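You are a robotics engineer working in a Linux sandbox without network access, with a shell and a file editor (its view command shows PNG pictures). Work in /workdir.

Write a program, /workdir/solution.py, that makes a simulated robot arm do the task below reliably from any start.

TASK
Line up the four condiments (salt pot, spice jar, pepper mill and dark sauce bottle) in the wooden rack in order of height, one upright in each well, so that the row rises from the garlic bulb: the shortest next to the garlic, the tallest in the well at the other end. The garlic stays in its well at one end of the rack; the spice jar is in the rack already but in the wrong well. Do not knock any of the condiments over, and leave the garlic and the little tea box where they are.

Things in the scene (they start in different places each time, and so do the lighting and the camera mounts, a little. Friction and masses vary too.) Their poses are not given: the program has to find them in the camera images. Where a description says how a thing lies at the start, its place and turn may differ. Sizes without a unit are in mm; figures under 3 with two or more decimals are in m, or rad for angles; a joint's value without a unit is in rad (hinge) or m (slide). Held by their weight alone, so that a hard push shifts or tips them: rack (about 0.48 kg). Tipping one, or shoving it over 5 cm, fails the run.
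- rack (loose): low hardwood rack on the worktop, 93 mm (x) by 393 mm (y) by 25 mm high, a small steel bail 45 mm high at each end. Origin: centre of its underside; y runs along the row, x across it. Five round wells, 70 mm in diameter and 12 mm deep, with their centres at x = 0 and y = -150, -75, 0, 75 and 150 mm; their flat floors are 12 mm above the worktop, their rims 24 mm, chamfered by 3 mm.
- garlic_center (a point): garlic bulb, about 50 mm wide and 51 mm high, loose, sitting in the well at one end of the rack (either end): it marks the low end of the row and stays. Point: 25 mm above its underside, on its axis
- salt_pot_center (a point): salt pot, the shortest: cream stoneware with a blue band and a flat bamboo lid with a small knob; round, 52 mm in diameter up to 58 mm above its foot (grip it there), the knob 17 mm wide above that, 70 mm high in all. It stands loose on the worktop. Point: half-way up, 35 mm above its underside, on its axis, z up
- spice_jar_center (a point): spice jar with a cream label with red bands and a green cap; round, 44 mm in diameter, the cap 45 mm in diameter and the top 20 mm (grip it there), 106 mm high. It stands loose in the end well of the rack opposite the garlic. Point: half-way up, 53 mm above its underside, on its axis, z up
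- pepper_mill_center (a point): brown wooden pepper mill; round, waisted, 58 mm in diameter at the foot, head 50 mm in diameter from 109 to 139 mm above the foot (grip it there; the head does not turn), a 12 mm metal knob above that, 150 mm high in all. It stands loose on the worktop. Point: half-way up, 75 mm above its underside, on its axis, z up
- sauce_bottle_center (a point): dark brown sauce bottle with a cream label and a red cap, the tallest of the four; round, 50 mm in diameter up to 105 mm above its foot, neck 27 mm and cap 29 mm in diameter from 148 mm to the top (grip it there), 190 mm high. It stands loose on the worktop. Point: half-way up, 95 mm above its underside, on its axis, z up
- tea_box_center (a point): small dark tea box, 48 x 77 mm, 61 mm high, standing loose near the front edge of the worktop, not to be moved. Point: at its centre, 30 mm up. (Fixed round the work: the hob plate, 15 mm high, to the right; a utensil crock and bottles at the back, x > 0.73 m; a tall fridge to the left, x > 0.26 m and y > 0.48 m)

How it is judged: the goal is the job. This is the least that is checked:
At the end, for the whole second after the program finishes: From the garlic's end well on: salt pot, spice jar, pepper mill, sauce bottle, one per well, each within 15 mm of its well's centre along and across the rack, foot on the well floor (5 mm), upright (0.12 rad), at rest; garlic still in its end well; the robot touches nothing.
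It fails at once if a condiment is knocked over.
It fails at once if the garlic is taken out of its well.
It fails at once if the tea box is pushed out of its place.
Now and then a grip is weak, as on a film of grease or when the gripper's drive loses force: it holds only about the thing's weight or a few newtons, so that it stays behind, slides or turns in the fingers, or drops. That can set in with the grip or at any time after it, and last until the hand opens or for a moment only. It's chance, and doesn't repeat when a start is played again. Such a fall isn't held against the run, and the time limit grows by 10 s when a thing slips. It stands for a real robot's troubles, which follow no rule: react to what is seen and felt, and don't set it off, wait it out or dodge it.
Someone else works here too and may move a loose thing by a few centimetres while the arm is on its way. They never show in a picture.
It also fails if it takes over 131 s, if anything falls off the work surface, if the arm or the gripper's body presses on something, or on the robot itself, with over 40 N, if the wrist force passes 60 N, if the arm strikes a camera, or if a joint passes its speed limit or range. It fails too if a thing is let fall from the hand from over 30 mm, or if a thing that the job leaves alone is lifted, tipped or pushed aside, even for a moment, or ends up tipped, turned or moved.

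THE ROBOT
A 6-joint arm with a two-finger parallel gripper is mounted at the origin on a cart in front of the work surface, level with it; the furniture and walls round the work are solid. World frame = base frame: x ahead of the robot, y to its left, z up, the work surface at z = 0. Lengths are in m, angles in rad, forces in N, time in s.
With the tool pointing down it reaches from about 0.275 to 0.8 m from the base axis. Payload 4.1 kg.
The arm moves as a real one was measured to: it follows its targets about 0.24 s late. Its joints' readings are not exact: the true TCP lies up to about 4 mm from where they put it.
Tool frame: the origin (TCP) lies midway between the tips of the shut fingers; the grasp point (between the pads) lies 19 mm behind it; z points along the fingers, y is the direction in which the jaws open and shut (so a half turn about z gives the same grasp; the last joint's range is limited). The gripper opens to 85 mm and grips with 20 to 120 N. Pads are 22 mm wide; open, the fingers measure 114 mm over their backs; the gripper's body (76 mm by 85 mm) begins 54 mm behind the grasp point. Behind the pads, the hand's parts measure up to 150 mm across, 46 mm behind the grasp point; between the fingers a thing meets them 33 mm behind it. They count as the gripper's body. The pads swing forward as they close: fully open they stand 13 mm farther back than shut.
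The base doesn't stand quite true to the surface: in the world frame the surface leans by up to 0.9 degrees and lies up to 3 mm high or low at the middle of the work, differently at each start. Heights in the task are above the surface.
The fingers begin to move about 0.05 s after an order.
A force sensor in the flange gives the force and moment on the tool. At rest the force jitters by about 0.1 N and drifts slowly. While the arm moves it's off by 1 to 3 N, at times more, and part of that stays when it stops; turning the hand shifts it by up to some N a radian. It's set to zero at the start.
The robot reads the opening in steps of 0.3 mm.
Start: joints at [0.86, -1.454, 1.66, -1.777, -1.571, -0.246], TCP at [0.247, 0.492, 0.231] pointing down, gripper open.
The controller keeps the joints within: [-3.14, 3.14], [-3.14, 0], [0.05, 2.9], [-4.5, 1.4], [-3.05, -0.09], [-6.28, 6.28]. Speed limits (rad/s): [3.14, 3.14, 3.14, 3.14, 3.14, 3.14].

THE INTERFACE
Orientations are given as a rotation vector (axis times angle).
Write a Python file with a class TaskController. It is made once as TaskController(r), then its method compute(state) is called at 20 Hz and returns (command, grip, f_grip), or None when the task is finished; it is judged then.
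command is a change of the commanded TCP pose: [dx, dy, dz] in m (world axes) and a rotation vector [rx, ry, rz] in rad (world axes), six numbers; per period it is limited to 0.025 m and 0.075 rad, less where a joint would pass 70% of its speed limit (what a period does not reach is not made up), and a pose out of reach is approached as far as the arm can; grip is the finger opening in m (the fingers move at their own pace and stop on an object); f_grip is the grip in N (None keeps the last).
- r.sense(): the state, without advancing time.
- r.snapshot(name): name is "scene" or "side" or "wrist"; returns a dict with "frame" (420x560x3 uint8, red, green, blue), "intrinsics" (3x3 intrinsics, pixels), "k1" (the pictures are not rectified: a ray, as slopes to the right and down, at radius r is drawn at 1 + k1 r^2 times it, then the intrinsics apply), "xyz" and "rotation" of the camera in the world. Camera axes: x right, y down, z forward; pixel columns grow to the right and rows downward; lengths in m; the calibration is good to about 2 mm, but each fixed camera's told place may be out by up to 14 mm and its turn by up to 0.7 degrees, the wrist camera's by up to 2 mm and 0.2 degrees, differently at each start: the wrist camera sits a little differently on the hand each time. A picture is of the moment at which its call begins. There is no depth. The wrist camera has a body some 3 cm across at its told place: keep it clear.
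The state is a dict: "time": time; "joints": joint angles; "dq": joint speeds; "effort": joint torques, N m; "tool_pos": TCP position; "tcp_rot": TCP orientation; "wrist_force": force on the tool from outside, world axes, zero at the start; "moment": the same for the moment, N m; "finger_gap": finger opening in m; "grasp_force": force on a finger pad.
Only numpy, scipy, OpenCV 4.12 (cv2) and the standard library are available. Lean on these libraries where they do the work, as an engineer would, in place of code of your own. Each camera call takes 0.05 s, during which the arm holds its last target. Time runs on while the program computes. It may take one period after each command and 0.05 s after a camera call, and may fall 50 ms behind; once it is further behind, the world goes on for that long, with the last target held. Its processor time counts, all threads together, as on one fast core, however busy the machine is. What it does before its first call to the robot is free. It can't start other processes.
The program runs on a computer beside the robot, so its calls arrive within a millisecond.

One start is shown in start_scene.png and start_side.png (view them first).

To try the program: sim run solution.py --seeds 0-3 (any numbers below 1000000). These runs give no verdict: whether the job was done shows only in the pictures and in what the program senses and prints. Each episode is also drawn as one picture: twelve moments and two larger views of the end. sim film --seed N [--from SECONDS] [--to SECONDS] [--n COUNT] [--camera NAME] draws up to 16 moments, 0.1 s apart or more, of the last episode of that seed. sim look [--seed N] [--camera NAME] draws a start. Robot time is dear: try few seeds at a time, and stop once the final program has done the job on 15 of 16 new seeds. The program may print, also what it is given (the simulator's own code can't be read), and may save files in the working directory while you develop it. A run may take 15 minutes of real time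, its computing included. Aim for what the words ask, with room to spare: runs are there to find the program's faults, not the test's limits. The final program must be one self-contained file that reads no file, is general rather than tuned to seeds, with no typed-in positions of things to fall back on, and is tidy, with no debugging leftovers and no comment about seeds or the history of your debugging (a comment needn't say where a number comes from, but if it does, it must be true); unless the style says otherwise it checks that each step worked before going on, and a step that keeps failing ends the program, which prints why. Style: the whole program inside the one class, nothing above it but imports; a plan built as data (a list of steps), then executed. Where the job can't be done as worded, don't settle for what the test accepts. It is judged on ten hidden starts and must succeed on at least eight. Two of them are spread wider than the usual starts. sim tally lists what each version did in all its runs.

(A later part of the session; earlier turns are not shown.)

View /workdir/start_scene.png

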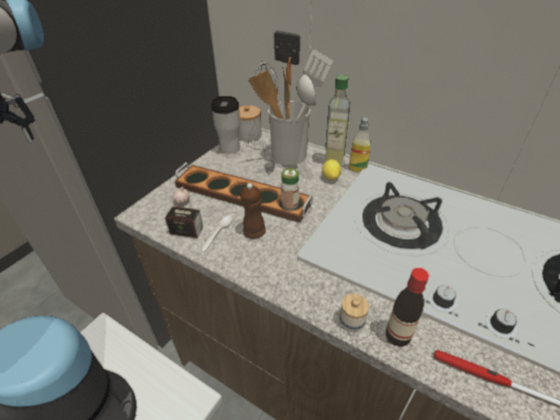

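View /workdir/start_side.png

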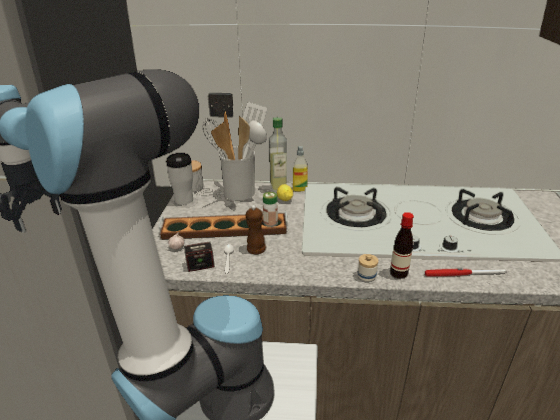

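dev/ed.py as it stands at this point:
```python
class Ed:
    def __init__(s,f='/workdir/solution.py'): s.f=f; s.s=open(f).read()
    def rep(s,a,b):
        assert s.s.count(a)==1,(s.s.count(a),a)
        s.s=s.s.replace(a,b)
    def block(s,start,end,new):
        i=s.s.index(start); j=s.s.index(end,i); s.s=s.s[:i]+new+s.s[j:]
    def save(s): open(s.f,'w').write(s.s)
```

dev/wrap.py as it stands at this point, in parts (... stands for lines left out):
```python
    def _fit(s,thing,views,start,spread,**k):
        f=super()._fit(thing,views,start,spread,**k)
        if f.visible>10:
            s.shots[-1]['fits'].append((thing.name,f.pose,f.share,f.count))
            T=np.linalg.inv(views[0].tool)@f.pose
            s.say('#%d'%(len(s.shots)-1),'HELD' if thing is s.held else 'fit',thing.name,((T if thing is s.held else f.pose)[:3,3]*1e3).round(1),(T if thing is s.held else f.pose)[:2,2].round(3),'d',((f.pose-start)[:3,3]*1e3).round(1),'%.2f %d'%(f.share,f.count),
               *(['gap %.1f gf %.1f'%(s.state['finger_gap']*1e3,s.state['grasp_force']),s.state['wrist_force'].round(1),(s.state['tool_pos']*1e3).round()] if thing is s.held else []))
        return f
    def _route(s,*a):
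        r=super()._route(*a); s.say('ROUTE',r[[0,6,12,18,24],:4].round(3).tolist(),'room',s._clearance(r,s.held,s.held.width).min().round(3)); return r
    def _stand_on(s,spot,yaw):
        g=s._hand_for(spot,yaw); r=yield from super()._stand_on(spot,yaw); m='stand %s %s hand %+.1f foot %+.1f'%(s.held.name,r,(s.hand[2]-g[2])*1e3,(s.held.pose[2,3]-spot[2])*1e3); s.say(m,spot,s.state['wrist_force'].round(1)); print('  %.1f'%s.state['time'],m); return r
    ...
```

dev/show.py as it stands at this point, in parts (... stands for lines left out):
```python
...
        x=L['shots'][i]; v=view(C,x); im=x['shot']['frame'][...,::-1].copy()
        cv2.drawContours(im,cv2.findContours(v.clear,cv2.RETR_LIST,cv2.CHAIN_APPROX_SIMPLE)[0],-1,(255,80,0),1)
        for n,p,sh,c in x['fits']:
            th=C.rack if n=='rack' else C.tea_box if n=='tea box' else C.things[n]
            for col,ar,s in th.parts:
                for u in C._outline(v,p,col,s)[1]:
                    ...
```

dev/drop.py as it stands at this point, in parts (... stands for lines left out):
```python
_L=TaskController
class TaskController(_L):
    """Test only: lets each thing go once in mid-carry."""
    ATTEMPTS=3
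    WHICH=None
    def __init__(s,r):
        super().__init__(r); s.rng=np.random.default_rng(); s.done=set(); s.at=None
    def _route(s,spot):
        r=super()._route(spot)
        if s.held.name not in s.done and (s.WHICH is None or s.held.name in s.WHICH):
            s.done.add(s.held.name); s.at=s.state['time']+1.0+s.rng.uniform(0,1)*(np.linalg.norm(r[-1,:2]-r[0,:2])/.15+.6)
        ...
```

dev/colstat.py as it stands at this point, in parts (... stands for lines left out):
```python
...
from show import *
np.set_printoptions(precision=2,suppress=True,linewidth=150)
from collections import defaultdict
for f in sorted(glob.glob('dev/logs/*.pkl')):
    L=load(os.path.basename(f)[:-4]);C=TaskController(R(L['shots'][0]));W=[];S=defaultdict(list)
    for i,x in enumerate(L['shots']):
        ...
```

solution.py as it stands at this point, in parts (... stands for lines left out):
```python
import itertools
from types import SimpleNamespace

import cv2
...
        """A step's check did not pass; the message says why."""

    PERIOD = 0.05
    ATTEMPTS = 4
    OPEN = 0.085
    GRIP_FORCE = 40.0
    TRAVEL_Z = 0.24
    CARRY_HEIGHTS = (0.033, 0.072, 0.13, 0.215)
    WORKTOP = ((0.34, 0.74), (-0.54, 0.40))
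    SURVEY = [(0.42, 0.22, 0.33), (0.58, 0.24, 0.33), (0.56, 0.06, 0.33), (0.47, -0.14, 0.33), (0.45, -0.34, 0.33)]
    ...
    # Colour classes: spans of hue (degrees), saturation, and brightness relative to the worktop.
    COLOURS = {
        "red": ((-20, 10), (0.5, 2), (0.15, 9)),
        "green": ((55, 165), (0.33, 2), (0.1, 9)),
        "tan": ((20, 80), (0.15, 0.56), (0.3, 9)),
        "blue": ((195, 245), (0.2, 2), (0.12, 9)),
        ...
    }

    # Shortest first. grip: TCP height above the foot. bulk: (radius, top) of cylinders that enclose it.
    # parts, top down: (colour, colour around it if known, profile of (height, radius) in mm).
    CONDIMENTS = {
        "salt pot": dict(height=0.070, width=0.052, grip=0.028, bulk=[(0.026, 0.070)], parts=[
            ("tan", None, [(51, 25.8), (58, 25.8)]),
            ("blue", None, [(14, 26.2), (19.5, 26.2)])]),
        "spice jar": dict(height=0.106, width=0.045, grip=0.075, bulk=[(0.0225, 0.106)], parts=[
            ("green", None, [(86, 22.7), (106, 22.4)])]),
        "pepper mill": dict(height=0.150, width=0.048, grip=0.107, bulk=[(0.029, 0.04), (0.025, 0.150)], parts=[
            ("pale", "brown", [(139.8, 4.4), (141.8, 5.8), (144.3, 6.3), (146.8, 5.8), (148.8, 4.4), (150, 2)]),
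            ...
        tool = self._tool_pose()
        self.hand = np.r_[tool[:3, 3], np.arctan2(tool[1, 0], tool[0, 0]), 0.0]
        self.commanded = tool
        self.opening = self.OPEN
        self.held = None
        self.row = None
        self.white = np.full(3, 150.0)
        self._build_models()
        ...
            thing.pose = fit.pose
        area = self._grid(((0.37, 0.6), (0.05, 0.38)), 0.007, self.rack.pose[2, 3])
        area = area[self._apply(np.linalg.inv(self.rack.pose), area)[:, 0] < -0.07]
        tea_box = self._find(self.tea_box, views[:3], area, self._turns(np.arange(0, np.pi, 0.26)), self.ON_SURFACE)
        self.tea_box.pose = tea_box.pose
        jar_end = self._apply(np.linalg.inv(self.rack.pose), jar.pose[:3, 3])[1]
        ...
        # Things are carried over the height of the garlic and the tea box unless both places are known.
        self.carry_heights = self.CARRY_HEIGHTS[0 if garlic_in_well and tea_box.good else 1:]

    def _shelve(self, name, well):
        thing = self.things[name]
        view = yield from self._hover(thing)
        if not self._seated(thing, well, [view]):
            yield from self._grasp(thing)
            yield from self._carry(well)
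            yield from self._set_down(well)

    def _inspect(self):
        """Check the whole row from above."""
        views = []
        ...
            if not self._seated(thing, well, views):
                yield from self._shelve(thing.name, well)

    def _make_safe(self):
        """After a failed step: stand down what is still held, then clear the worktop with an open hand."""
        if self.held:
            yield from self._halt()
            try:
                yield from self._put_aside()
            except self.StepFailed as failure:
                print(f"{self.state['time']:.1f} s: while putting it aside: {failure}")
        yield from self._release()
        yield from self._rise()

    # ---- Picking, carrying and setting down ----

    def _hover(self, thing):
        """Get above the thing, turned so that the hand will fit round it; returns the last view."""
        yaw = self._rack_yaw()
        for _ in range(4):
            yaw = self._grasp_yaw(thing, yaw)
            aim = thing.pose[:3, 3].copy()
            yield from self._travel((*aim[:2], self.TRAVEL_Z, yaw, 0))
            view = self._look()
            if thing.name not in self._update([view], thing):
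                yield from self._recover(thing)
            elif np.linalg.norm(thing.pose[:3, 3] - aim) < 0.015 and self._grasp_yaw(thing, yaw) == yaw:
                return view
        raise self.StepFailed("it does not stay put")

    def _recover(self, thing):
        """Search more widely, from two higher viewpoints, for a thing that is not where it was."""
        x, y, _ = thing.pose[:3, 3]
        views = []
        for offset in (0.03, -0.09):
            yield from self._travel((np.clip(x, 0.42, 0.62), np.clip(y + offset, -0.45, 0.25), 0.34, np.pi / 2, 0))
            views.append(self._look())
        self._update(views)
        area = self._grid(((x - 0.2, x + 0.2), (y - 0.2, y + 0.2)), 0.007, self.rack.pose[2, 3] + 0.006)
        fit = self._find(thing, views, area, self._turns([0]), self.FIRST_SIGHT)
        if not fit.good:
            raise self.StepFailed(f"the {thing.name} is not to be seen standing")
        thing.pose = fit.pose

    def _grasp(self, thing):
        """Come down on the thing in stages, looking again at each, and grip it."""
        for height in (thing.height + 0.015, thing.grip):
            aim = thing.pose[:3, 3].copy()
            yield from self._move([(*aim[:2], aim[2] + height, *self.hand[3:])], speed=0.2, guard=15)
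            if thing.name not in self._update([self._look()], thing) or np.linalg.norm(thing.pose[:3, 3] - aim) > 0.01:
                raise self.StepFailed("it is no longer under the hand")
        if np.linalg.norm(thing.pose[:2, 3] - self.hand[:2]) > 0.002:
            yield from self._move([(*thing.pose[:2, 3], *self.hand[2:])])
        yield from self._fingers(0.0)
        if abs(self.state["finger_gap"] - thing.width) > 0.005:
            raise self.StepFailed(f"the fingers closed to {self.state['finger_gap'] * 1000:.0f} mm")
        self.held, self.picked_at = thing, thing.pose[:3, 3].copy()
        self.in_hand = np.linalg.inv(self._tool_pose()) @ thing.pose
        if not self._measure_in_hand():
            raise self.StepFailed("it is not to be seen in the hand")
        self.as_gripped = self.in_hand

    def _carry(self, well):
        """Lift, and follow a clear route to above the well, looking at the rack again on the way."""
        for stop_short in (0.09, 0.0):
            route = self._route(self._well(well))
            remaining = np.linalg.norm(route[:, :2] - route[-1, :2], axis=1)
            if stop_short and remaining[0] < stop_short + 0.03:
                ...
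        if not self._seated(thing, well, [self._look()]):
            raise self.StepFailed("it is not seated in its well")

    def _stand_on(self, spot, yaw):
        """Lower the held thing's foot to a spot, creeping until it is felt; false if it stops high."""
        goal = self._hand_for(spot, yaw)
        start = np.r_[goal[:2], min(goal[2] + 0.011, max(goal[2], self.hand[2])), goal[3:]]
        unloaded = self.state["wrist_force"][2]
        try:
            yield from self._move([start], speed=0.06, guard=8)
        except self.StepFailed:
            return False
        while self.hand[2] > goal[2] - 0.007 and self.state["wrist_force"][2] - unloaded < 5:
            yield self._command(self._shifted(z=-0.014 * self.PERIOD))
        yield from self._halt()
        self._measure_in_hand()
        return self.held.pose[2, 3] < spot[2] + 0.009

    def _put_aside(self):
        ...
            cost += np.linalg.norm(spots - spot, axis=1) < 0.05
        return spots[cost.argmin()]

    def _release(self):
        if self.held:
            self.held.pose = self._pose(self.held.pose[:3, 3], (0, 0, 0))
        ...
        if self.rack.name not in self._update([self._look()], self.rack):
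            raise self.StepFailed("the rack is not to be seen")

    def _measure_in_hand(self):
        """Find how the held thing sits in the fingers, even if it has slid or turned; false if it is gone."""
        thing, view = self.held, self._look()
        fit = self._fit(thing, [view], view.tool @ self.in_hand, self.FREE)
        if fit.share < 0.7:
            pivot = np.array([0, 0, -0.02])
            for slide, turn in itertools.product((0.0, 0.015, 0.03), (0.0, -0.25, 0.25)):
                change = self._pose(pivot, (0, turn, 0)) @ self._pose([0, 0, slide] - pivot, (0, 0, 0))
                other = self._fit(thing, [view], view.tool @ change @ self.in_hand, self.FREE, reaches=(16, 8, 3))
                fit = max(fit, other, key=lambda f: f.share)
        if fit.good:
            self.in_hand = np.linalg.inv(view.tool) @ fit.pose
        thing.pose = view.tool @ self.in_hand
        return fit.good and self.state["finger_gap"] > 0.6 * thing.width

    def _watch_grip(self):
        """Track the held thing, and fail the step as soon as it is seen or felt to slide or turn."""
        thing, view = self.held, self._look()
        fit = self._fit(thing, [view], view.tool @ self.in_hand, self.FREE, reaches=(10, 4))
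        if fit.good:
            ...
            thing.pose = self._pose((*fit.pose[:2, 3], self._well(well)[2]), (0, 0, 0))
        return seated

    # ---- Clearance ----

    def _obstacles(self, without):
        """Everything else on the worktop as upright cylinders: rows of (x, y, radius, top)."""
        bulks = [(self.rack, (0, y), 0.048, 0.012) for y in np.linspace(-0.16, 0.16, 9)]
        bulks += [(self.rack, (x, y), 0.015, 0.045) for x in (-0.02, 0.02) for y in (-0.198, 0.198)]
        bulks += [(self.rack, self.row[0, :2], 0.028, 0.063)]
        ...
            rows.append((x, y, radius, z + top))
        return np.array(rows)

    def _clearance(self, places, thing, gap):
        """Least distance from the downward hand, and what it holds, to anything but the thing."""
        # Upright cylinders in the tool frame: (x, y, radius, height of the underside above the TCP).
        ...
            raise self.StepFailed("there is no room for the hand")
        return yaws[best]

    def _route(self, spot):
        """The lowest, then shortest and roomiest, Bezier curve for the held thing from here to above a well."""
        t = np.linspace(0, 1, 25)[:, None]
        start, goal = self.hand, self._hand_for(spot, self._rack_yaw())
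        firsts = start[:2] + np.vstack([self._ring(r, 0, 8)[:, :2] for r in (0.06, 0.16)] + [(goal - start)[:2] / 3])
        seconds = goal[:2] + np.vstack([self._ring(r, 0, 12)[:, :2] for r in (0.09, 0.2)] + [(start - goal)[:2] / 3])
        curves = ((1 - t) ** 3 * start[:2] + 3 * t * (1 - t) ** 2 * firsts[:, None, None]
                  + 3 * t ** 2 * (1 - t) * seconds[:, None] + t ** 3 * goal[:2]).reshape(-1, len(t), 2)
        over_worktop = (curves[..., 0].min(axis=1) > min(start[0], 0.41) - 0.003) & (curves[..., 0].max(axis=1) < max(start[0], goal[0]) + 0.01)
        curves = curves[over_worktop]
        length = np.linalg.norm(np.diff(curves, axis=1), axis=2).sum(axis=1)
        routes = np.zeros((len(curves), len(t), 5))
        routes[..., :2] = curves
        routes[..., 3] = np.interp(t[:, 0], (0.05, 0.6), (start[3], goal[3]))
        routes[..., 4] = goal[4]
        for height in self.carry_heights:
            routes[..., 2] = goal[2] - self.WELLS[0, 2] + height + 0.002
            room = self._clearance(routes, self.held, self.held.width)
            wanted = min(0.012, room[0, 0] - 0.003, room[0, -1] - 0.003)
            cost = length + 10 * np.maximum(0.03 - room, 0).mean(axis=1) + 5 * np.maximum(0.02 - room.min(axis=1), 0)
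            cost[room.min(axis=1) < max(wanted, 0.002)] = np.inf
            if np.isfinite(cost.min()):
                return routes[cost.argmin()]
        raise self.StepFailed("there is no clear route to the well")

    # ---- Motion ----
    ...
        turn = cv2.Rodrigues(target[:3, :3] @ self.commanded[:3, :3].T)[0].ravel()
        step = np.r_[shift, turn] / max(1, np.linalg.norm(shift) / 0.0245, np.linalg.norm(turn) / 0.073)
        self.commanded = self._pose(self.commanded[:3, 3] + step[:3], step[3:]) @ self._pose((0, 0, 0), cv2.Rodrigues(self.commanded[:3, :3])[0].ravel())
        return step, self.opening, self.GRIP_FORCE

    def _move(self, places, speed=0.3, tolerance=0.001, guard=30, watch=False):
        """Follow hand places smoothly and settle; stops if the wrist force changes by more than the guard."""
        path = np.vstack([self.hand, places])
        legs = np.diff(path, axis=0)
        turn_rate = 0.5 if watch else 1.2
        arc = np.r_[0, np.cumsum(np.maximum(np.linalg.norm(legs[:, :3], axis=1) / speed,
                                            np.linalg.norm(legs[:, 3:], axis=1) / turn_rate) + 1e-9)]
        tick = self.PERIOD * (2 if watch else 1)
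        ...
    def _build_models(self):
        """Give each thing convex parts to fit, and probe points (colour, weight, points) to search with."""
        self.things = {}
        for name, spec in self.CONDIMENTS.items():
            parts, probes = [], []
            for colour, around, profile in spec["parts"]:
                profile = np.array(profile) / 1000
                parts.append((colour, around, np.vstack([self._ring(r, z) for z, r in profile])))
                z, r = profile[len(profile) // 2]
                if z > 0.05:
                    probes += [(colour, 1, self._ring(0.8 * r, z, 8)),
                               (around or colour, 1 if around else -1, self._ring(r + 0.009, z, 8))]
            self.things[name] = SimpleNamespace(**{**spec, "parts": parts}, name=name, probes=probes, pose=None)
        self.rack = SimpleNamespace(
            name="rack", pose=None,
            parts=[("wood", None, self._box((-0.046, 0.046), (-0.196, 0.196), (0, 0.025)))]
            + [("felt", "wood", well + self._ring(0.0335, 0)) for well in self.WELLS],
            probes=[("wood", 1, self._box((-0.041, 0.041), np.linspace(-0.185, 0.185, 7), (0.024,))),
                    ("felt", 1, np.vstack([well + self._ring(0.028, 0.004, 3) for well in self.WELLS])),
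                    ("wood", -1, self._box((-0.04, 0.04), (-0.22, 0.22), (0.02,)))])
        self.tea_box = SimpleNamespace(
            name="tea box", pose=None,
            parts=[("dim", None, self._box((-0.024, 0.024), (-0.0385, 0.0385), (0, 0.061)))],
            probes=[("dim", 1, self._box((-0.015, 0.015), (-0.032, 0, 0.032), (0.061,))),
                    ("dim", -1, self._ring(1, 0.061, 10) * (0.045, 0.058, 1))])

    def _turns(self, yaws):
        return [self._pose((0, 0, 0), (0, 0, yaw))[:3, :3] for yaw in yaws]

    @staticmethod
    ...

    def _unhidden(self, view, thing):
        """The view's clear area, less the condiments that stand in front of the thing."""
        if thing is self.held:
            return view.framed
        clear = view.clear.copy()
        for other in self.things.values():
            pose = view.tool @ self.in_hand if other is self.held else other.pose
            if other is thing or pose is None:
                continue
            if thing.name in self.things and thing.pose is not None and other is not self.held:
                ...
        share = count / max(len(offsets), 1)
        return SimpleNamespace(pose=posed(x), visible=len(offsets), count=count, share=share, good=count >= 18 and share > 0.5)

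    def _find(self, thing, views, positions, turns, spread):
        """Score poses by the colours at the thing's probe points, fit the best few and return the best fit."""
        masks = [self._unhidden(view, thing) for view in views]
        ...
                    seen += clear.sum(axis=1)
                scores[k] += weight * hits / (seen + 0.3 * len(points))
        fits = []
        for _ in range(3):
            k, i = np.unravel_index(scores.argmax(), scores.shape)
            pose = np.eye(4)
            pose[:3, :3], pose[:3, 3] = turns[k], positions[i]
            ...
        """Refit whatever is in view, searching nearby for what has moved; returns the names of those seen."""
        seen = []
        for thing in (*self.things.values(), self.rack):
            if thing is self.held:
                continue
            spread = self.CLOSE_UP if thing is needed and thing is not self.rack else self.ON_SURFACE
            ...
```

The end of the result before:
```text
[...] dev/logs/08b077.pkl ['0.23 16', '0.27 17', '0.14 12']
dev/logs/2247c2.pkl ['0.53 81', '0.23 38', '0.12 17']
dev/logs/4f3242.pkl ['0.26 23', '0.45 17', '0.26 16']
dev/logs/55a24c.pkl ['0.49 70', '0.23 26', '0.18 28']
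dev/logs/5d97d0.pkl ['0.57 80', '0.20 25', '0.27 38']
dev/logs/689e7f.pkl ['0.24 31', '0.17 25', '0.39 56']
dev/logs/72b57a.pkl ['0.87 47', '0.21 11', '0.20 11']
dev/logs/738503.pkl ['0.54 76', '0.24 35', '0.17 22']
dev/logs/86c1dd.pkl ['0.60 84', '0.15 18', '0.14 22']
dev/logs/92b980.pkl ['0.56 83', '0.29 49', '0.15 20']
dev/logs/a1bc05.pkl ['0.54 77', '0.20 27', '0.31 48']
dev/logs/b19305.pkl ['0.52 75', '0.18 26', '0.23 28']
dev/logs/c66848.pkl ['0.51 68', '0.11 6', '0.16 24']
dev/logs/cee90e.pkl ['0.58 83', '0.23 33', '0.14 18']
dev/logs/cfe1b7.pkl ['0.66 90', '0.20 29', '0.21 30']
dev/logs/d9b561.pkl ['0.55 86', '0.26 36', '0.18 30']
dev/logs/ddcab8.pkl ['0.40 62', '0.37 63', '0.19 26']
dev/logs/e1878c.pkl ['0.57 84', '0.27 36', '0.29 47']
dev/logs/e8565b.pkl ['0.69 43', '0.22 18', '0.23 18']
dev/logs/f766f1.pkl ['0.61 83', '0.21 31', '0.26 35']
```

```bash
cd /workdir; cat > dev/tea.py <<'E'
import sys;sys.path.insert(0,'dev')
from show import *
I=[]
for t in ('689e7f','ddcab8','55a24c','92b980'):
    L=load(t);C=TaskController(R(L['shots'][0]));F=[f for f in L['shots'][4]['fits'] if f[0]=='tea box'];row=[]
    for i in (0,1):
        v=view(C,L['shots'][i]);im=L['shots'][i]['shot']['frame'][...,::-1].copy()
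        f=max(F,key=lambda f:f[2]*f[3])
        for u in C._outline(v,f[1],'dim',C.tea_box.parts[0][2])[1]: cv2.circle(im,tuple(int(a) for a in u*4),3,(255,255,0),-1,cv2.LINE_AA,2)
        c=C._project(v,f[1][:3,3]+[0,0,.03]).astype(int);x=np.clip(c[0]-80,0,400);y=np.clip(c[1]-80,0,260)
        row+=[cv2.resize(a[y:y+160,x:x+160],(400,400)) for a in (im,cv2.merge([v.colour['dim'],v.colour['dark'],v.colour['red']]))]
    I.append(cv2.hconcat(row))
cv2.imwrite('z.png',cv2.vconcat(I))
E
python3 dev/tea.py
```

View /workdir/z.png

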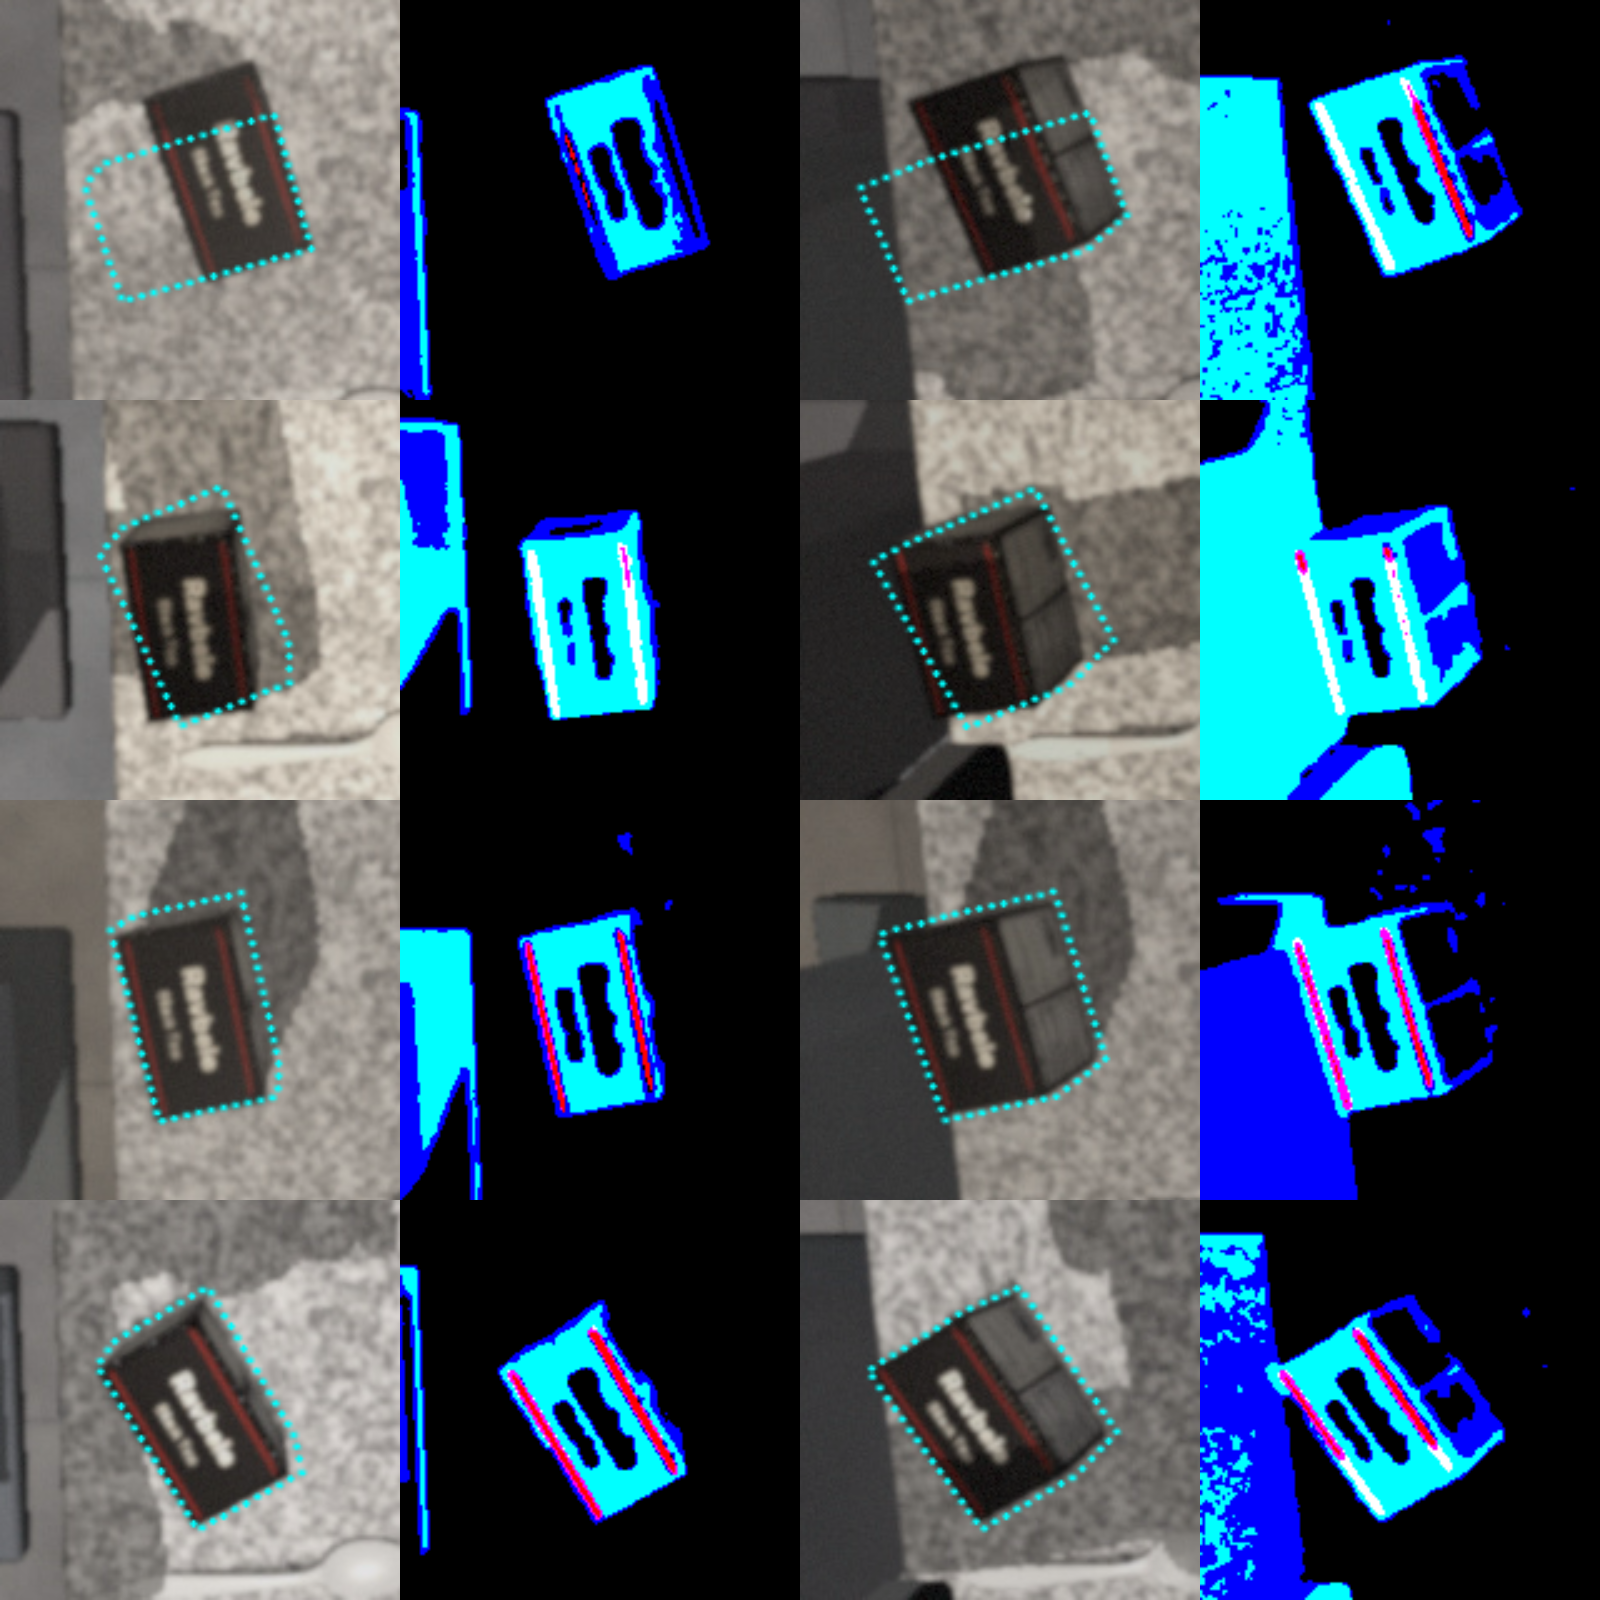

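```bash
cd /workdir; cp solution.py dev/v1.py; python3 - <<'E'
import sys;sys.path.insert(0,'dev')
from ed import Ed
e=Ed();rep=e.rep;block=e.block
rep("ATTEMPTS = 4","ATTEMPTS = 5")
rep("    GRIP_FORCE = 40.0\n","    GRIP_FORCE = 40.0\n    SLANTED_GRIP_FORCE = 100.0\n")
rep("    SURVEY =","    HOB_CORNER = (0.49, -0.11)\n    SURVEY =")
rep('''            ("green", None, [(86, 22.7), (106, 22.4)])]),''','''            ("green", None, [(86, 22.7), (106, 22.4)])], flank=[
            ("rust", None, [(59, 22), (64, 22)]),
            ("rust", None, [(20, 22), (25, 22)]),
            ("pale", None, [(2, 21.5), (50, 22), (82, 21.5)])]),''')
rep('''        "green": (''','''        "rust": ((-10, 20), (0.35, 2), (0.15, 9)),
        "green": (''')
rep("profile of (height, radius) in mm).\n","profile of (height, radius) in mm).\n    # flank: further parts, which help only when the thing has fallen over.\n")
rep("    FREE =","    FALLEN = (0.02, 0.02, 0.012, 0.15, 0.15, 0.2)\n    FREE =")
rep("        self.opening = self.OPEN\n        self.held = None\n","        self.opening, self.force = self.OPEN, self.GRIP_FORCE\n        self.held = self.in_hand = self.as_gripped = None\n        self.dropped = False\n")
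rep("self.opening, self.GRIP_FORCE\n","self.opening, self.force\n")
rep("views[:3], area, self._turns(np.arange(0, np.pi, 0.26)), self.ON_SURFACE)","views[:2], area, self._turns(np.arange(0, np.pi, 0.2)), self.FIRST_SIGHT)")
block("        self.tea_box = SimpleNamespace(","    def _turns",'''        self.tea_box = SimpleNamespace(
            name="tea box", pose=None,
            parts=[("dim", None, self._box((-0.021, 0.021), (-0.036, 0.036), (0, 0.061)))],
            probes=[("dim", 1, self._box((-0.014, 0.014), (-0.029, -0.015, 0.015, 0.029), (0.061,))),
                    ("pale", 0.5, self._box((-0.005, 0, 0.005), (-0.012, 0, 0.012), (0.061,))),
                    ("dim", -1, self._ring(1, 0.061, 12) * (0.036, 0.053, 1))])

''')
block("        for name, spec in self.CONDIMENTS.items():","        self.rack = SimpleNamespace(",'''        for name, spec in self.CONDIMENTS.items():
            parts, probes, side_probes = [], [], []
            for colour, around, profile in spec["parts"] + spec.get("flank", []):
                profile = np.array(profile) / 1000
                parts.append((colour, around, np.vstack([self._ring(r, z) for z, r in profile])))
                z, r = profile[len(profile) // 2]
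                if z > 0.05 and len(parts) <= len(spec["parts"]):
                    probes += [(colour, 1, self._ring(0.8 * r, z, 8)),
                               (around or colour, 1 if around else -1, self._ring(r + 0.009, z, 8))]
                if around is None:
                    # A fallen thing is searched for with its x axis pointing down.
                    z = profile[:, 0].mean() + np.ptp(profile[:, 0]) * np.array([-0.25, 0.25])
                    side_probes += [(colour, 1, self._box((-0.75 * r,), (-0.6 * r, 0, 0.6 * r), z)),
                                    (colour, -0.5, self._box((0,), (-r - 0.009, r + 0.009), z))]
            thing = SimpleNamespace(**{**spec, "parts": parts[:len(spec["parts"])]}, name=name, probes=probes, pose=None)
            thing.fallen = SimpleNamespace(name=name, parts=parts, probes=side_probes, pose=None)
            self.things[name] = thing
''')
rep("if other is thing or pose is None:","if other.name == thing.name or pose is None:")
rep('''        if thing is self.held:
            return view.framed''','''        if self.held and thing.name == self.held.name:
            return view.framed''')
rep("def _find(self, thing, views, positions, turns, spread):","def _find(self, thing, views, positions, turns, spread, tries=3):")
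rep("        for _ in range(3):\n            k, i","        for _ in range(tries):\n            k, i")
block("    def _shelve","    def _inspect",'''    def _shelve(self, name, well):
        thing = self.things[name]
        view = yield from self._hover(thing)
        if not self._seated(thing, well, [view]):
            yield from self._grasp(thing)
            yield from self._carry(well)
            yield from self._set_down(well)

''')
block("    def _make_safe","    def _carry(",'''    def _make_safe(self):
        """After a failed step: stand down what is still held, then clear the worktop with an open hand."""
        if self.held:
            yield from self._halt()
            try:
                yield from self._put_aside()
            except self.StepFailed as failure:
                print(f"{self.state['time']:.1f} s: while putting it aside: {failure}")
                self.dropped = True
        yield from self._release()
        yield from self._rise()

    # ---- Picking, carrying and setting down ----

    def _hover(self, thing):
        """Get above the standing thing, turned so that the hand will fit round it; returns the last view."""
        yaw = self._rack_yaw()
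        for _ in range(5):
            if self.dropped:
                yield from self._recover(thing)
            yaw = self._grasp_yaw(thing, yaw)
            aim = thing.pose[:3, 3].copy()
            yield from self._travel((*aim[:2], self.TRAVEL_Z, yaw, 0))
            view = self._look()
            self.dropped = thing.name not in self._update([view], thing)
            if not self.dropped and np.linalg.norm(thing.pose[:3, 3] - aim) < 0.015 and self._grasp_yaw(thing, yaw) == yaw:
                return view
        raise self.StepFailed("it does not stay put")

    def _grasp(self, thing):
        """Come down on the thing in stages, looking again at each, and grip it."""
        for height in (thing.height + 0.015, thing.grip):
            for _ in range(3):
                aim = thing.pose[:3, 3].copy()
                yield from self._move([(*aim[:2], aim[2] + height, *self.hand[3:])], speed=0.2, guard=15)
                seen = thing.name in self._update([self._look()], thing)
                miss = np.linalg.norm(thing.pose[:2, 3] - aim[:2])
                if not seen or self._grasp_room(thing, [self.hand[3]])[0] < 0.002 or (miss > 0.01 and height == thing.grip):
                    raise self.StepFailed("it is no longer clear under the hand")
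                if miss < 0.003:
                    break
        yield from self._close(thing, self.GRIP_FORCE)

    def _close(self, thing, force):
        """Shut the fingers on the thing, and check by the gap and by sight that it is between them."""
        self.force = force
        yield from self._fingers(0.0)
        if abs(self.state["finger_gap"] - thing.width) > 0.006:
            self.dropped = True
            raise self.StepFailed(f"the fingers closed to {self.state['finger_gap'] * 1000:.0f} mm")
        self.held = thing
        self.in_hand = np.linalg.inv(self._tool_pose()) @ thing.pose
        self._measure_in_hand()
        self.as_gripped = self.in_hand

''')
rep("route = self._route(self._well(well))","route = self._route(self._well(well), self._rack_yaw())")
block("    def _stand_on","    def _release",'''    def _stand_on(self, spot, yaw):
        """Lower the held thing's foot to a spot, creeping until it is felt; false if it stops high."""
        goal = self._hand_for(spot, yaw)
        start = np.r_[goal[:2], min(goal[2] + 0.011, max(goal[2], self.hand[2])), goal[3:]]
        unloaded = self.state["wrist_force"][2]
        with contextlib.suppress(self.StepFailed):
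            yield from self._move([start], speed=0.06, guard=8)
            while self.hand[2] > goal[2] - 0.006 and self.state["wrist_force"][2] - unloaded < 5:
                yield self._command(self._shifted(z=-0.014 * self.PERIOD))
            yield from self._halt()
        self._measure_in_hand()
        return self.held.pose[2, 3] < spot[2] + 0.009

''')
rep("import itertools\n","import contextlib\nimport itertools\n")
block("    def _measure_in_hand","    def _watch_grip",'''    def _measure_in_hand(self):
        """Find how the held thing sits in the fingers, even if it has slid or turned; fails if it is gone."""
        thing, view = self.held, self._look()
        if self.state["finger_gap"] < 0.6 * thing.width or self.state["grasp_force"] < 1:
            raise self.StepFailed("it is out of the fingers")
        model = thing if self.in_hand[2, 2] < -0.9 else thing.fallen
        fit = self._fit(model, [view], view.tool @ self.in_hand, self.FREE)
        if fit.share < 0.7:
            pivot = np.array([0, 0, -0.02])
            for slide, turn in itertools.product((0.0, 0.015, 0.03), (0.0, -0.25, 0.25)):
                change = self._pose(pivot, (0, turn, 0)) @ self._pose([0, 0, slide] - pivot, (0, 0, 0))
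                other = self._fit(model, [view], view.tool @ change @ self.in_hand, self.FREE, reaches=(16, 8, 3))
                fit = max(fit, other, key=lambda f: f.share)
        if fit.good:
            self.in_hand = np.linalg.inv(view.tool) @ fit.pose
        thing.pose = view.tool @ self.in_hand

''')
rep('''    # ---- Clearance ----
''','''    # ---- Getting over slips and falls ----

    def _put_aside(self):
        """Stand the held thing on the nearest free, level spot, so that it can be gripped anew."""
        tried = []
        for _ in range(3):
            self._measure_in_hand()
            foot = self.held.pose[:3, 3]
            spot, yaw = self._free_spot(foot, tried)
            if foot[2] < spot[2] + 0.008 and not tried:
                spot, yaw = np.r_[foot[:2], min(spot[2], foot[2])], self.hand[3]
            if np.linalg.norm(spot[:2] - foot[:2]) > 0.006 or yaw != self.hand[3]:
                route = self._route(spot, yaw)
                yield from self._move(route[:1], speed=0.1, tolerance=0.004)
                self._measure_in_hand()
                yield from self._move(route, speed=0.12, guard=15)
                self._measure_in_hand()
            if (yield from self._stand_on(spot, yaw)):
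                return
            tried.append(spot)
        raise self.StepFailed("no level spot was found")

    def _free_spot(self, foot, tried):
        """The nearest empty well or bare place on the worktop that leaves the hand room, and a yaw for it."""
        others = np.array([thing.pose[:2, 3] for thing in self.things.values() if thing is not self.held])
        wells = [spot for spot in map(self._well, range(1, 5)) if np.linalg.norm(others - spot[:2], axis=1).min() > 0.05]
        bare = self._grid(((-0.2, 0.201), (-0.2, 0.201)), 0.01, self.rack.pose[2, 3]) + [*foot[:2], 0]
        bare = bare[(bare[:, 0] > 0.385) & (bare[:, 0] < 0.7) & (bare[:, 1] < 0.33) & (self._hob_distance(bare) > 0.035)]
        spots = np.vstack([*wells, bare])
        is_well = np.arange(len(spots)) < len(wells)
        cost = np.linalg.norm(spots[:, :2] - foot[:2], axis=1) - 0.015 * is_well
        for spot in tried:
            cost += np.linalg.norm(spots - spot, axis=1) < 0.05
        yaws = self.hand[3] + np.arange(-6, 7) * np.pi / 6
        yaws = yaws[np.abs(yaws) < 3.7]
        places = np.pad(spots, ((0, 0), (0, 2))) + np.array([self._hand_for(np.zeros(3), yaw) for yaw in yaws])[:, None]
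        raised = places + np.outer(is_well, [0, 0, 0.02, 0, 0])
        room = np.minimum(self._clearance(places, self.held, self.OPEN), self._clearance(raised, self.held, 0, loaded=True))
        cost = cost + 0.05 * np.abs(yaws - self.hand[3])[:, None] + 10 * (room < 0.005)
        k, i = np.unravel_index(cost.argmin(), cost.shape)
        return spots[i], yaws[k]

    def _recover(self, thing):
        """Search widely for a thing that has dropped or is not where it was, and stand it up if it has fallen."""
        x, y, _ = thing.pose[:3, 3]
        level = self.rack.pose[2, 3]
        views = []
        for dx, dy in ((-0.05, 0.08), (0.03, -0.01), (-0.05, -0.1)):
            yield from self._travel((np.clip(x + dx, 0.4, 0.62), np.clip(y + dy, -0.45, 0.28), 0.3, np.pi / 2, 0))
            views.append(self._look())
        self._update(views)
        area = ((max(x - 0.2, 0.33), min(x + 0.2, 0.78)), (y - 0.22, y + 0.22))
        fits = [self._find(thing, views, self._grid(area, 0.007, level + 0.008), self._turns([0]), self.FALLEN)]
        if fits[0].share < 0.75:
            on_side = self._pose((0, 0, 0), (0, np.pi / 2, 0))[:3, :3]
            turns = [turn @ on_side for turn in self._turns(np.arange(0, 2 * np.pi, np.pi / 12))]
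            positions = np.vstack([self._grid(area, 0.008, level + thing.bulk[0][0] + z) for z in (0, 0.02)])
            fits.append(self._find(thing.fallen, views, positions, turns, self.FALLEN, tries=6))
        fit = max(fits, key=lambda f: f.count * f.share)
        if fit.share < 0.35 or fit.count < 30:
            raise self.StepFailed(f"the {thing.name} is not to be seen")
        thing.pose = fit.pose
        if fit.pose[2, 2] < np.cos(0.2):
            yield from self._stand_up(thing, views)
        else:
            thing.pose = self._pose(self._grip_point(thing) - (0, 0, thing.grip + self.PAD), (0, 0, 0))
        self.dropped = False

    def _stand_up(self, thing, views):
        """Grip a fallen thing by its top with a slanted hand, swing it upright and stand it down."""
        gap = min(thing.width + 0.028, self.OPEN)
        places = self._slanted_grasps(thing)
        room = self._clearance(places, thing, gap)
        choice = np.argmax(np.minimum(room, 0.01) - 1e-4 * np.arange(len(room)))
        if room[choice] < -0.003:
            raise self.StepFailed("it has fallen where the hand has no room")
        self.opening = gap
        yield from self._travel((*places[choice, :2], self.TRAVEL_Z, *places[choice, 3:]))
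        yield from self._move([places[choice] + [0, 0, 0.06, 0, 0]], speed=0.2, guard=15)
        thing.pose = self._fit(thing.fallen, [*views, self._look()], thing.pose, self.FREE).pose
        place = self._slanted_grasps(thing)[choice]
        place[3] = np.unwrap([self.hand[3], place[3]])[1]
        yield from self._move([(*place[:2], place[2] + 0.04, *place[3:]), place], speed=0.08, guard=15)
        yield from self._close(thing, self.SLANTED_GRIP_FORCE)
        yield from self._move(self._swing(thing), speed=0.1, turn_rate=0.7)
        yield from self._put_aside()
        yield from self._release()

    def _grip_point(self, thing):
        return self._apply(thing.pose, np.array([0, 0, thing.grip + self.PAD]))

    def _slanted_grasps(self, thing):
        """Hand places that lean towards a fallen thing's top, with the jaws across it; the best first."""
        axis = thing.pose[:3, 2]
        places = []
        for slant, side in itertools.product((0.8, 0.55), (1, -1)):
            slant = min(slant, np.arccos(axis[2]))
            place = np.array([0, 0, 0, np.arctan2(-side * axis[1], -side * axis[0]), side * slant])
            place[:3] = self._grip_point(thing) + (0, 0, 0.004) + self.PAD * self._hand_pose(place)[:3, 2]
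            places.append(place)
        return np.array(places)

    def _swing(self, thing):
        """Hand places that lift the held thing and turn it upright about its gripped point, as low as is clear."""
        top = self._grip_point(thing)
        places = []
        for pitch in np.linspace(self.hand[4], self._hand_for(top, self.hand[3])[4], 10):
            pose = self._hand_pose([0, 0, 0, self.hand[3], pitch]) @ self.in_hand
            lowest = pose[2, 3] - thing.bulk[0][0] * np.linalg.norm(pose[:2, 2])
            xy = top[:2] - self._apply(pose, np.array([0, 0, thing.grip + self.PAD]))[:2]
            places.append((*xy, self.rack.pose[2, 3] - lowest, self.hand[3], pitch))
        for height in (0.045, *self.CARRY_HEIGHTS[1:]):
            swing = np.array(places) + [0, 0, height, 0, 0]
            if self._clearance(swing, thing, thing.width).min() > 0.005:
                return swing
        raise self.StepFailed("there is no room to turn it upright")

    # ---- Clearance ----
''')
rep("    OPEN = 0.085\n","    OPEN = 0.085\n    PAD = 0.019\n")
rep("0.048, 0.012) for y in","0.048, 0.024) for y in")
block("    def _clearance","    def _route(",'''    def _hob_distance(self, points):
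        return np.maximum(self.HOB_CORNER[0] - points[..., 0], points[..., 1] - self.HOB_CORNER[1])

    def _clearance(self, places, thing, gap, loaded=False):
        """Least distance to anything but the thing from the hand or, if loaded, from the upright thing in it."""
        # Balls in the tool frame, (x, y, z, radius): body, wrist, camera and its bracket, pads, knuckles.
        balls = [(0, 0, -0.115, 0.042), (0, 0, -0.17, 0.045), (0, 0, -0.26, 0.065),
                 (0.067, 0.016, -0.144, 0.024), (0.04, 0.008, -0.158, 0.028)]
        for side in (-1, 1):
            balls += [(0, side * (gap / 2 + 0.005), -0.015, 0.013), (0, side * (gap / 2 + 0.012), -0.061, 0.021)]
        if loaded:
            balls = [(*self._apply(self.in_hand, np.array([0, 0, thing.bulk[0][0]])), thing.bulk[0][0])]
        x, y, z, yaw, pitch = places.reshape(-1, 5).T
        obstacles = self._obstacles(thing)
        least = np.full(len(x), 1.0)
        for dx, dy, dz, radius in balls:
            ahead = dx * np.cos(pitch) + dz * np.sin(pitch)
            underside = z + dx * np.sin(pitch) - dz * np.cos(pitch) - radius
            px, py = x + ahead * np.cos(yaw) + dy * np.sin(yaw), y + ahead * np.sin(yaw) - dy * np.cos(yaw)
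            for ox, oy, obstacle_radius, top in obstacles[obstacles[:, 3] > underside.min() - 0.015]:
                beside = np.sqrt((px - ox) ** 2 + (py - oy) ** 2) - radius - obstacle_radius
                least = np.minimum(least, np.maximum(beside, 2 * (underside - top)))
            # A slanted hand must also keep off the things at the back, the fridge and the robot's own base.
            bounds = np.min([0.77 - px - radius, 0.47 - py - radius, np.hypot(px, py) - 0.27], axis=0)
            least = np.where(np.abs(pitch) > 0.4, np.minimum(least, bounds), least)
        return least.reshape(places.shape[:-1])

    def _grasp_room(self, thing, yaws):
        places = np.array([(*thing.pose[:2, 3], thing.pose[2, 3] + thing.grip, yaw, 0) for yaw in yaws])
        return self._clearance(places, thing, self.OPEN)

    def _grasp_yaw(self, thing, preferred):
        """The yaw nearest to the preferred one that leaves the open hand room round the thing."""
        yaws = preferred + np.arange(-18, 19) * np.pi / 18
        yaws = yaws[np.abs(yaws) < 3.6]
        room = self._grasp_room(thing, yaws)
        best = np.argmax(np.minimum(room, 0.018) - 0.004 * np.abs(yaws - preferred))
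        if room[best] < 0.002:
            raise self.StepFailed("there is no room for the hand")
        return yaws[best]

''')
rep("def _route(self, spot):","def _route(self, spot, yaw):")
rep("from here to above a well.","from here to above a spot.")
rep("self._hand_for(spot, self._rack_yaw())\n        firsts","self._hand_for(spot, yaw)\n        firsts")
block("        over_worktop =","        routes = np.zeros",'''        front, back = min(start[0], goal[0], 0.41) - 0.003, max(start[0], goal[0]) + 0.01
        curves = curves[(curves[..., 0].min(axis=1) > front) & (curves[..., 0].max(axis=1) < back)]
        # Passing over the hob's edge costs extra: a thing that dropped there would topple.
        length = np.linalg.norm(np.diff(curves, axis=1), axis=2).sum(axis=1) + 10 * np.maximum(0.03 - self._hob_distance(curves), 0).mean(axis=1)
''')
rep('''            routes[..., 2] = goal[2] - self.WELLS[0, 2] + height + 0.002
            room = self._clearance(routes, self.held, self.held.width)
''','''            routes[..., 2] = goal[2] - spot[2] + self.rack.pose[2, 3] + height
            room = np.minimum(*(self._clearance(routes, self.held, self.held.width, loaded) for loaded in (False, True)))
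''')
rep("CARRY_HEIGHTS = (0.033, 0.072,","CARRY_HEIGHTS = (0.035, 0.074,")
rep("10 * np.maximum(0.03 - room, 0)","10 * np.maximum(0.02 - room, 0)")
rep("there is no clear route to the well","there is no clear route")
rep("speed=0.3, tolerance=0.001, guard=30, watch=False","speed=0.3, turn_rate=1.2, tolerance=0.001, guard=30, watch=False")
rep("        turn_rate = 0.5 if watch else 1.2\n","        turn_rate = min(turn_rate, 0.5) if watch else turn_rate\n")
rep("yield from self._move(route, speed=0.12, guard=15)","yield from self._move(route, speed=0.12, turn_rate=0.8, guard=20)")
e.save()
e=Ed('dev/wrap.py')
e.rep("s._clearance(r,s.held,s.held.width).min()","s._clearance(r,s.held,s.held.width,True).min().round(3),s._clearance(r,s.held,s.held.width).min()")
e.s=e.s.replace("thing is s.held","(s.held and thing.name==s.held.name)")
e.rep("s.shots[-1]['fits'].append((thing.name,","s.shots[-1]['fits'].append((thing.name+('' if hasattr(thing,'bulk') or thing.name not in s.things else '*'),")
e.save()
e=Ed('dev/show.py'); e.rep("else C.things[n]","else C.things[n[:-1]].fallen if n[-1]=='*' else C.things[n]"); e.save()
e=Ed('dev/drop.py'); e.rep("def _route(s,spot):\n        r=super()._route(spot)","def _route(s,spot,yaw):\n        r=super()._route(spot,yaw)"); e.rep("    ATTEMPTS=3\n",""); e.save()
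E
cat > dev/t2.py <<'E'
import sys,glob,os,time;sys.path.insert(0,'dev')
from show import *
np.set_printoptions(precision=3,suppress=True)
for f in sorted(glob.glob('dev/logs/*.pkl')):
    t=os.path.basename(f)[:-4]
    if t in('08b077','4f3242','72b57a','e8565b'): continue
    L=load(t);C=TaskController(R(L['shots'][0]));V=[view(C,x) for x in L['shots'][:2]]
    rack=max([a for a in L['shots'][4]['fits'] if a[0]=='rack'],key=lambda a:a[2]*a[3])[1]
    area=C._grid(((0.37, 0.6), (0.05, 0.38)), 0.007, rack[2, 3]);area=area[C._apply(np.linalg.inv(rack),area)[:,0]<-.07]
    r=C._find(C.tea_box,V,area,C._turns(np.arange(0,np.pi,.2)),C.FIRST_SIGHT);print(t,r.pose[:3,3],round(np.arctan2(r.pose[1,0],r.pose[0,0]),2),round(r.share,2),r.count)
I=[]
for t,n in (('cfe1b7','spice jar'),('55a24c','spice jar'),('738503','pepper mill')):
    L=load(t);C=TaskController(R(L['shots'][0]));X=L['shots'][-2:];V=[view(C,x) for x in X];th=C.things[n]
    x,y=X[0]['state']['tool_pos'][:2]; area=((x-.2,x+.2),(y-.25,y+.2));t0=time.time()
    a=C._find(th,V,C._grid(area,.007,.008),C._turns([0]),C.FALLEN)
    side=C._pose((0,0,0),(0,np.pi/2,0))[:3,:3]
    r=C._find(th.fallen,V,np.vstack([C._grid(area,.008,th.bulk[0][0]+z) for z in (0,.02)]),[u@side for u in C._turns(np.arange(0,2*np.pi,np.pi/12))],C.FALLEN,6)
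    print(n,time.time()-t0,a.share,a.count,r.share,r.count,r.pose[:3,3],r.pose[:3,2])
    for v,x in zip(V,X):
        im=x['shot']['frame'][...,::-1].copy()
        for col,ar,s in th.fallen.parts:
            for u in C._outline(v,r.pose,col,s)[1]: cv2.circle(im,tuple(int(a) for a in u*4),2,(255,255,0),-1,cv2.LINE_AA,2)
        c=C._project(v,C._apply(r.pose,np.array([0,0,th.height/2]))).astype(int);x0=np.clip(c[0]-100,0,360);y0=np.clip(c[1]-100,0,220)
        I.append(cv2.resize(im[y0:y0+200,x0:x0+200],(600,600)))
cv2.imwrite('z.png',cv2.vconcat([cv2.hconcat(I[::2]),cv2.hconcat(I[1::2])]))
E
OMP_NUM_THREADS=1 python3 dev/t2.py
```

View /workdir/z.png

```text
2247c2 [0.425 0.184 0.001] 0.7 0.66 66
55a24c [ 0.397  0.215 -0.002] 0.18 0.83 84
5d97d0 [0.4   0.221 0.002] 0.18 0.81 83
689e7f [0.431 0.228 0.004] 0.33 0.98 99
738503 [0.426 0.205 0.002] 0.18 0.87 88
86c1dd [0.399 0.217 0.   ] 2.97 0.84 85
92b980 [0.42  0.191 0.001] 0.54 0.86 87
a1bc05 [0.41  0.211 0.006] 0.6 0.86 89
b19305 [ 0.416  0.202 -0.001] 2.83 0.73 73
c66848 [ 0.439  0.22  -0.004] 0.18 0.74 73
cee90e [0.434 0.206 0.001] 0.78 0.83 83
cfe1b7 [0.442 0.217 0.003] 0.45 0.82 82
d9b561 [0.413 0.182 0.003] 0.57 0.68 69
ddcab8 [ 0.398  0.178 -0.002] 0.12 1.0 100
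e1878c [0.407 0.197 0.007] -0.03 0.84 87
f766f1 [0.427 0.224 0.002] 0.2 0.97 98
spice jar 0.9873433113098145 0.22950819672131148 14 0.5428571428571428 95 [0.625 0.225 0.057] [ 0.035 -0.999 -0.037]
spice jar 0.979590892791748 0.2641509433962264 14 0.7295918367346939 143 [0.641 0.234 0.054] [0.401 0.913 0.076]
pepper mill 0.5838468074798584 0.1506849315068493 22 0.5666666666666667 85 [0.502 0.032 0.025] [ 0.326 -0.945 -0.009]
```

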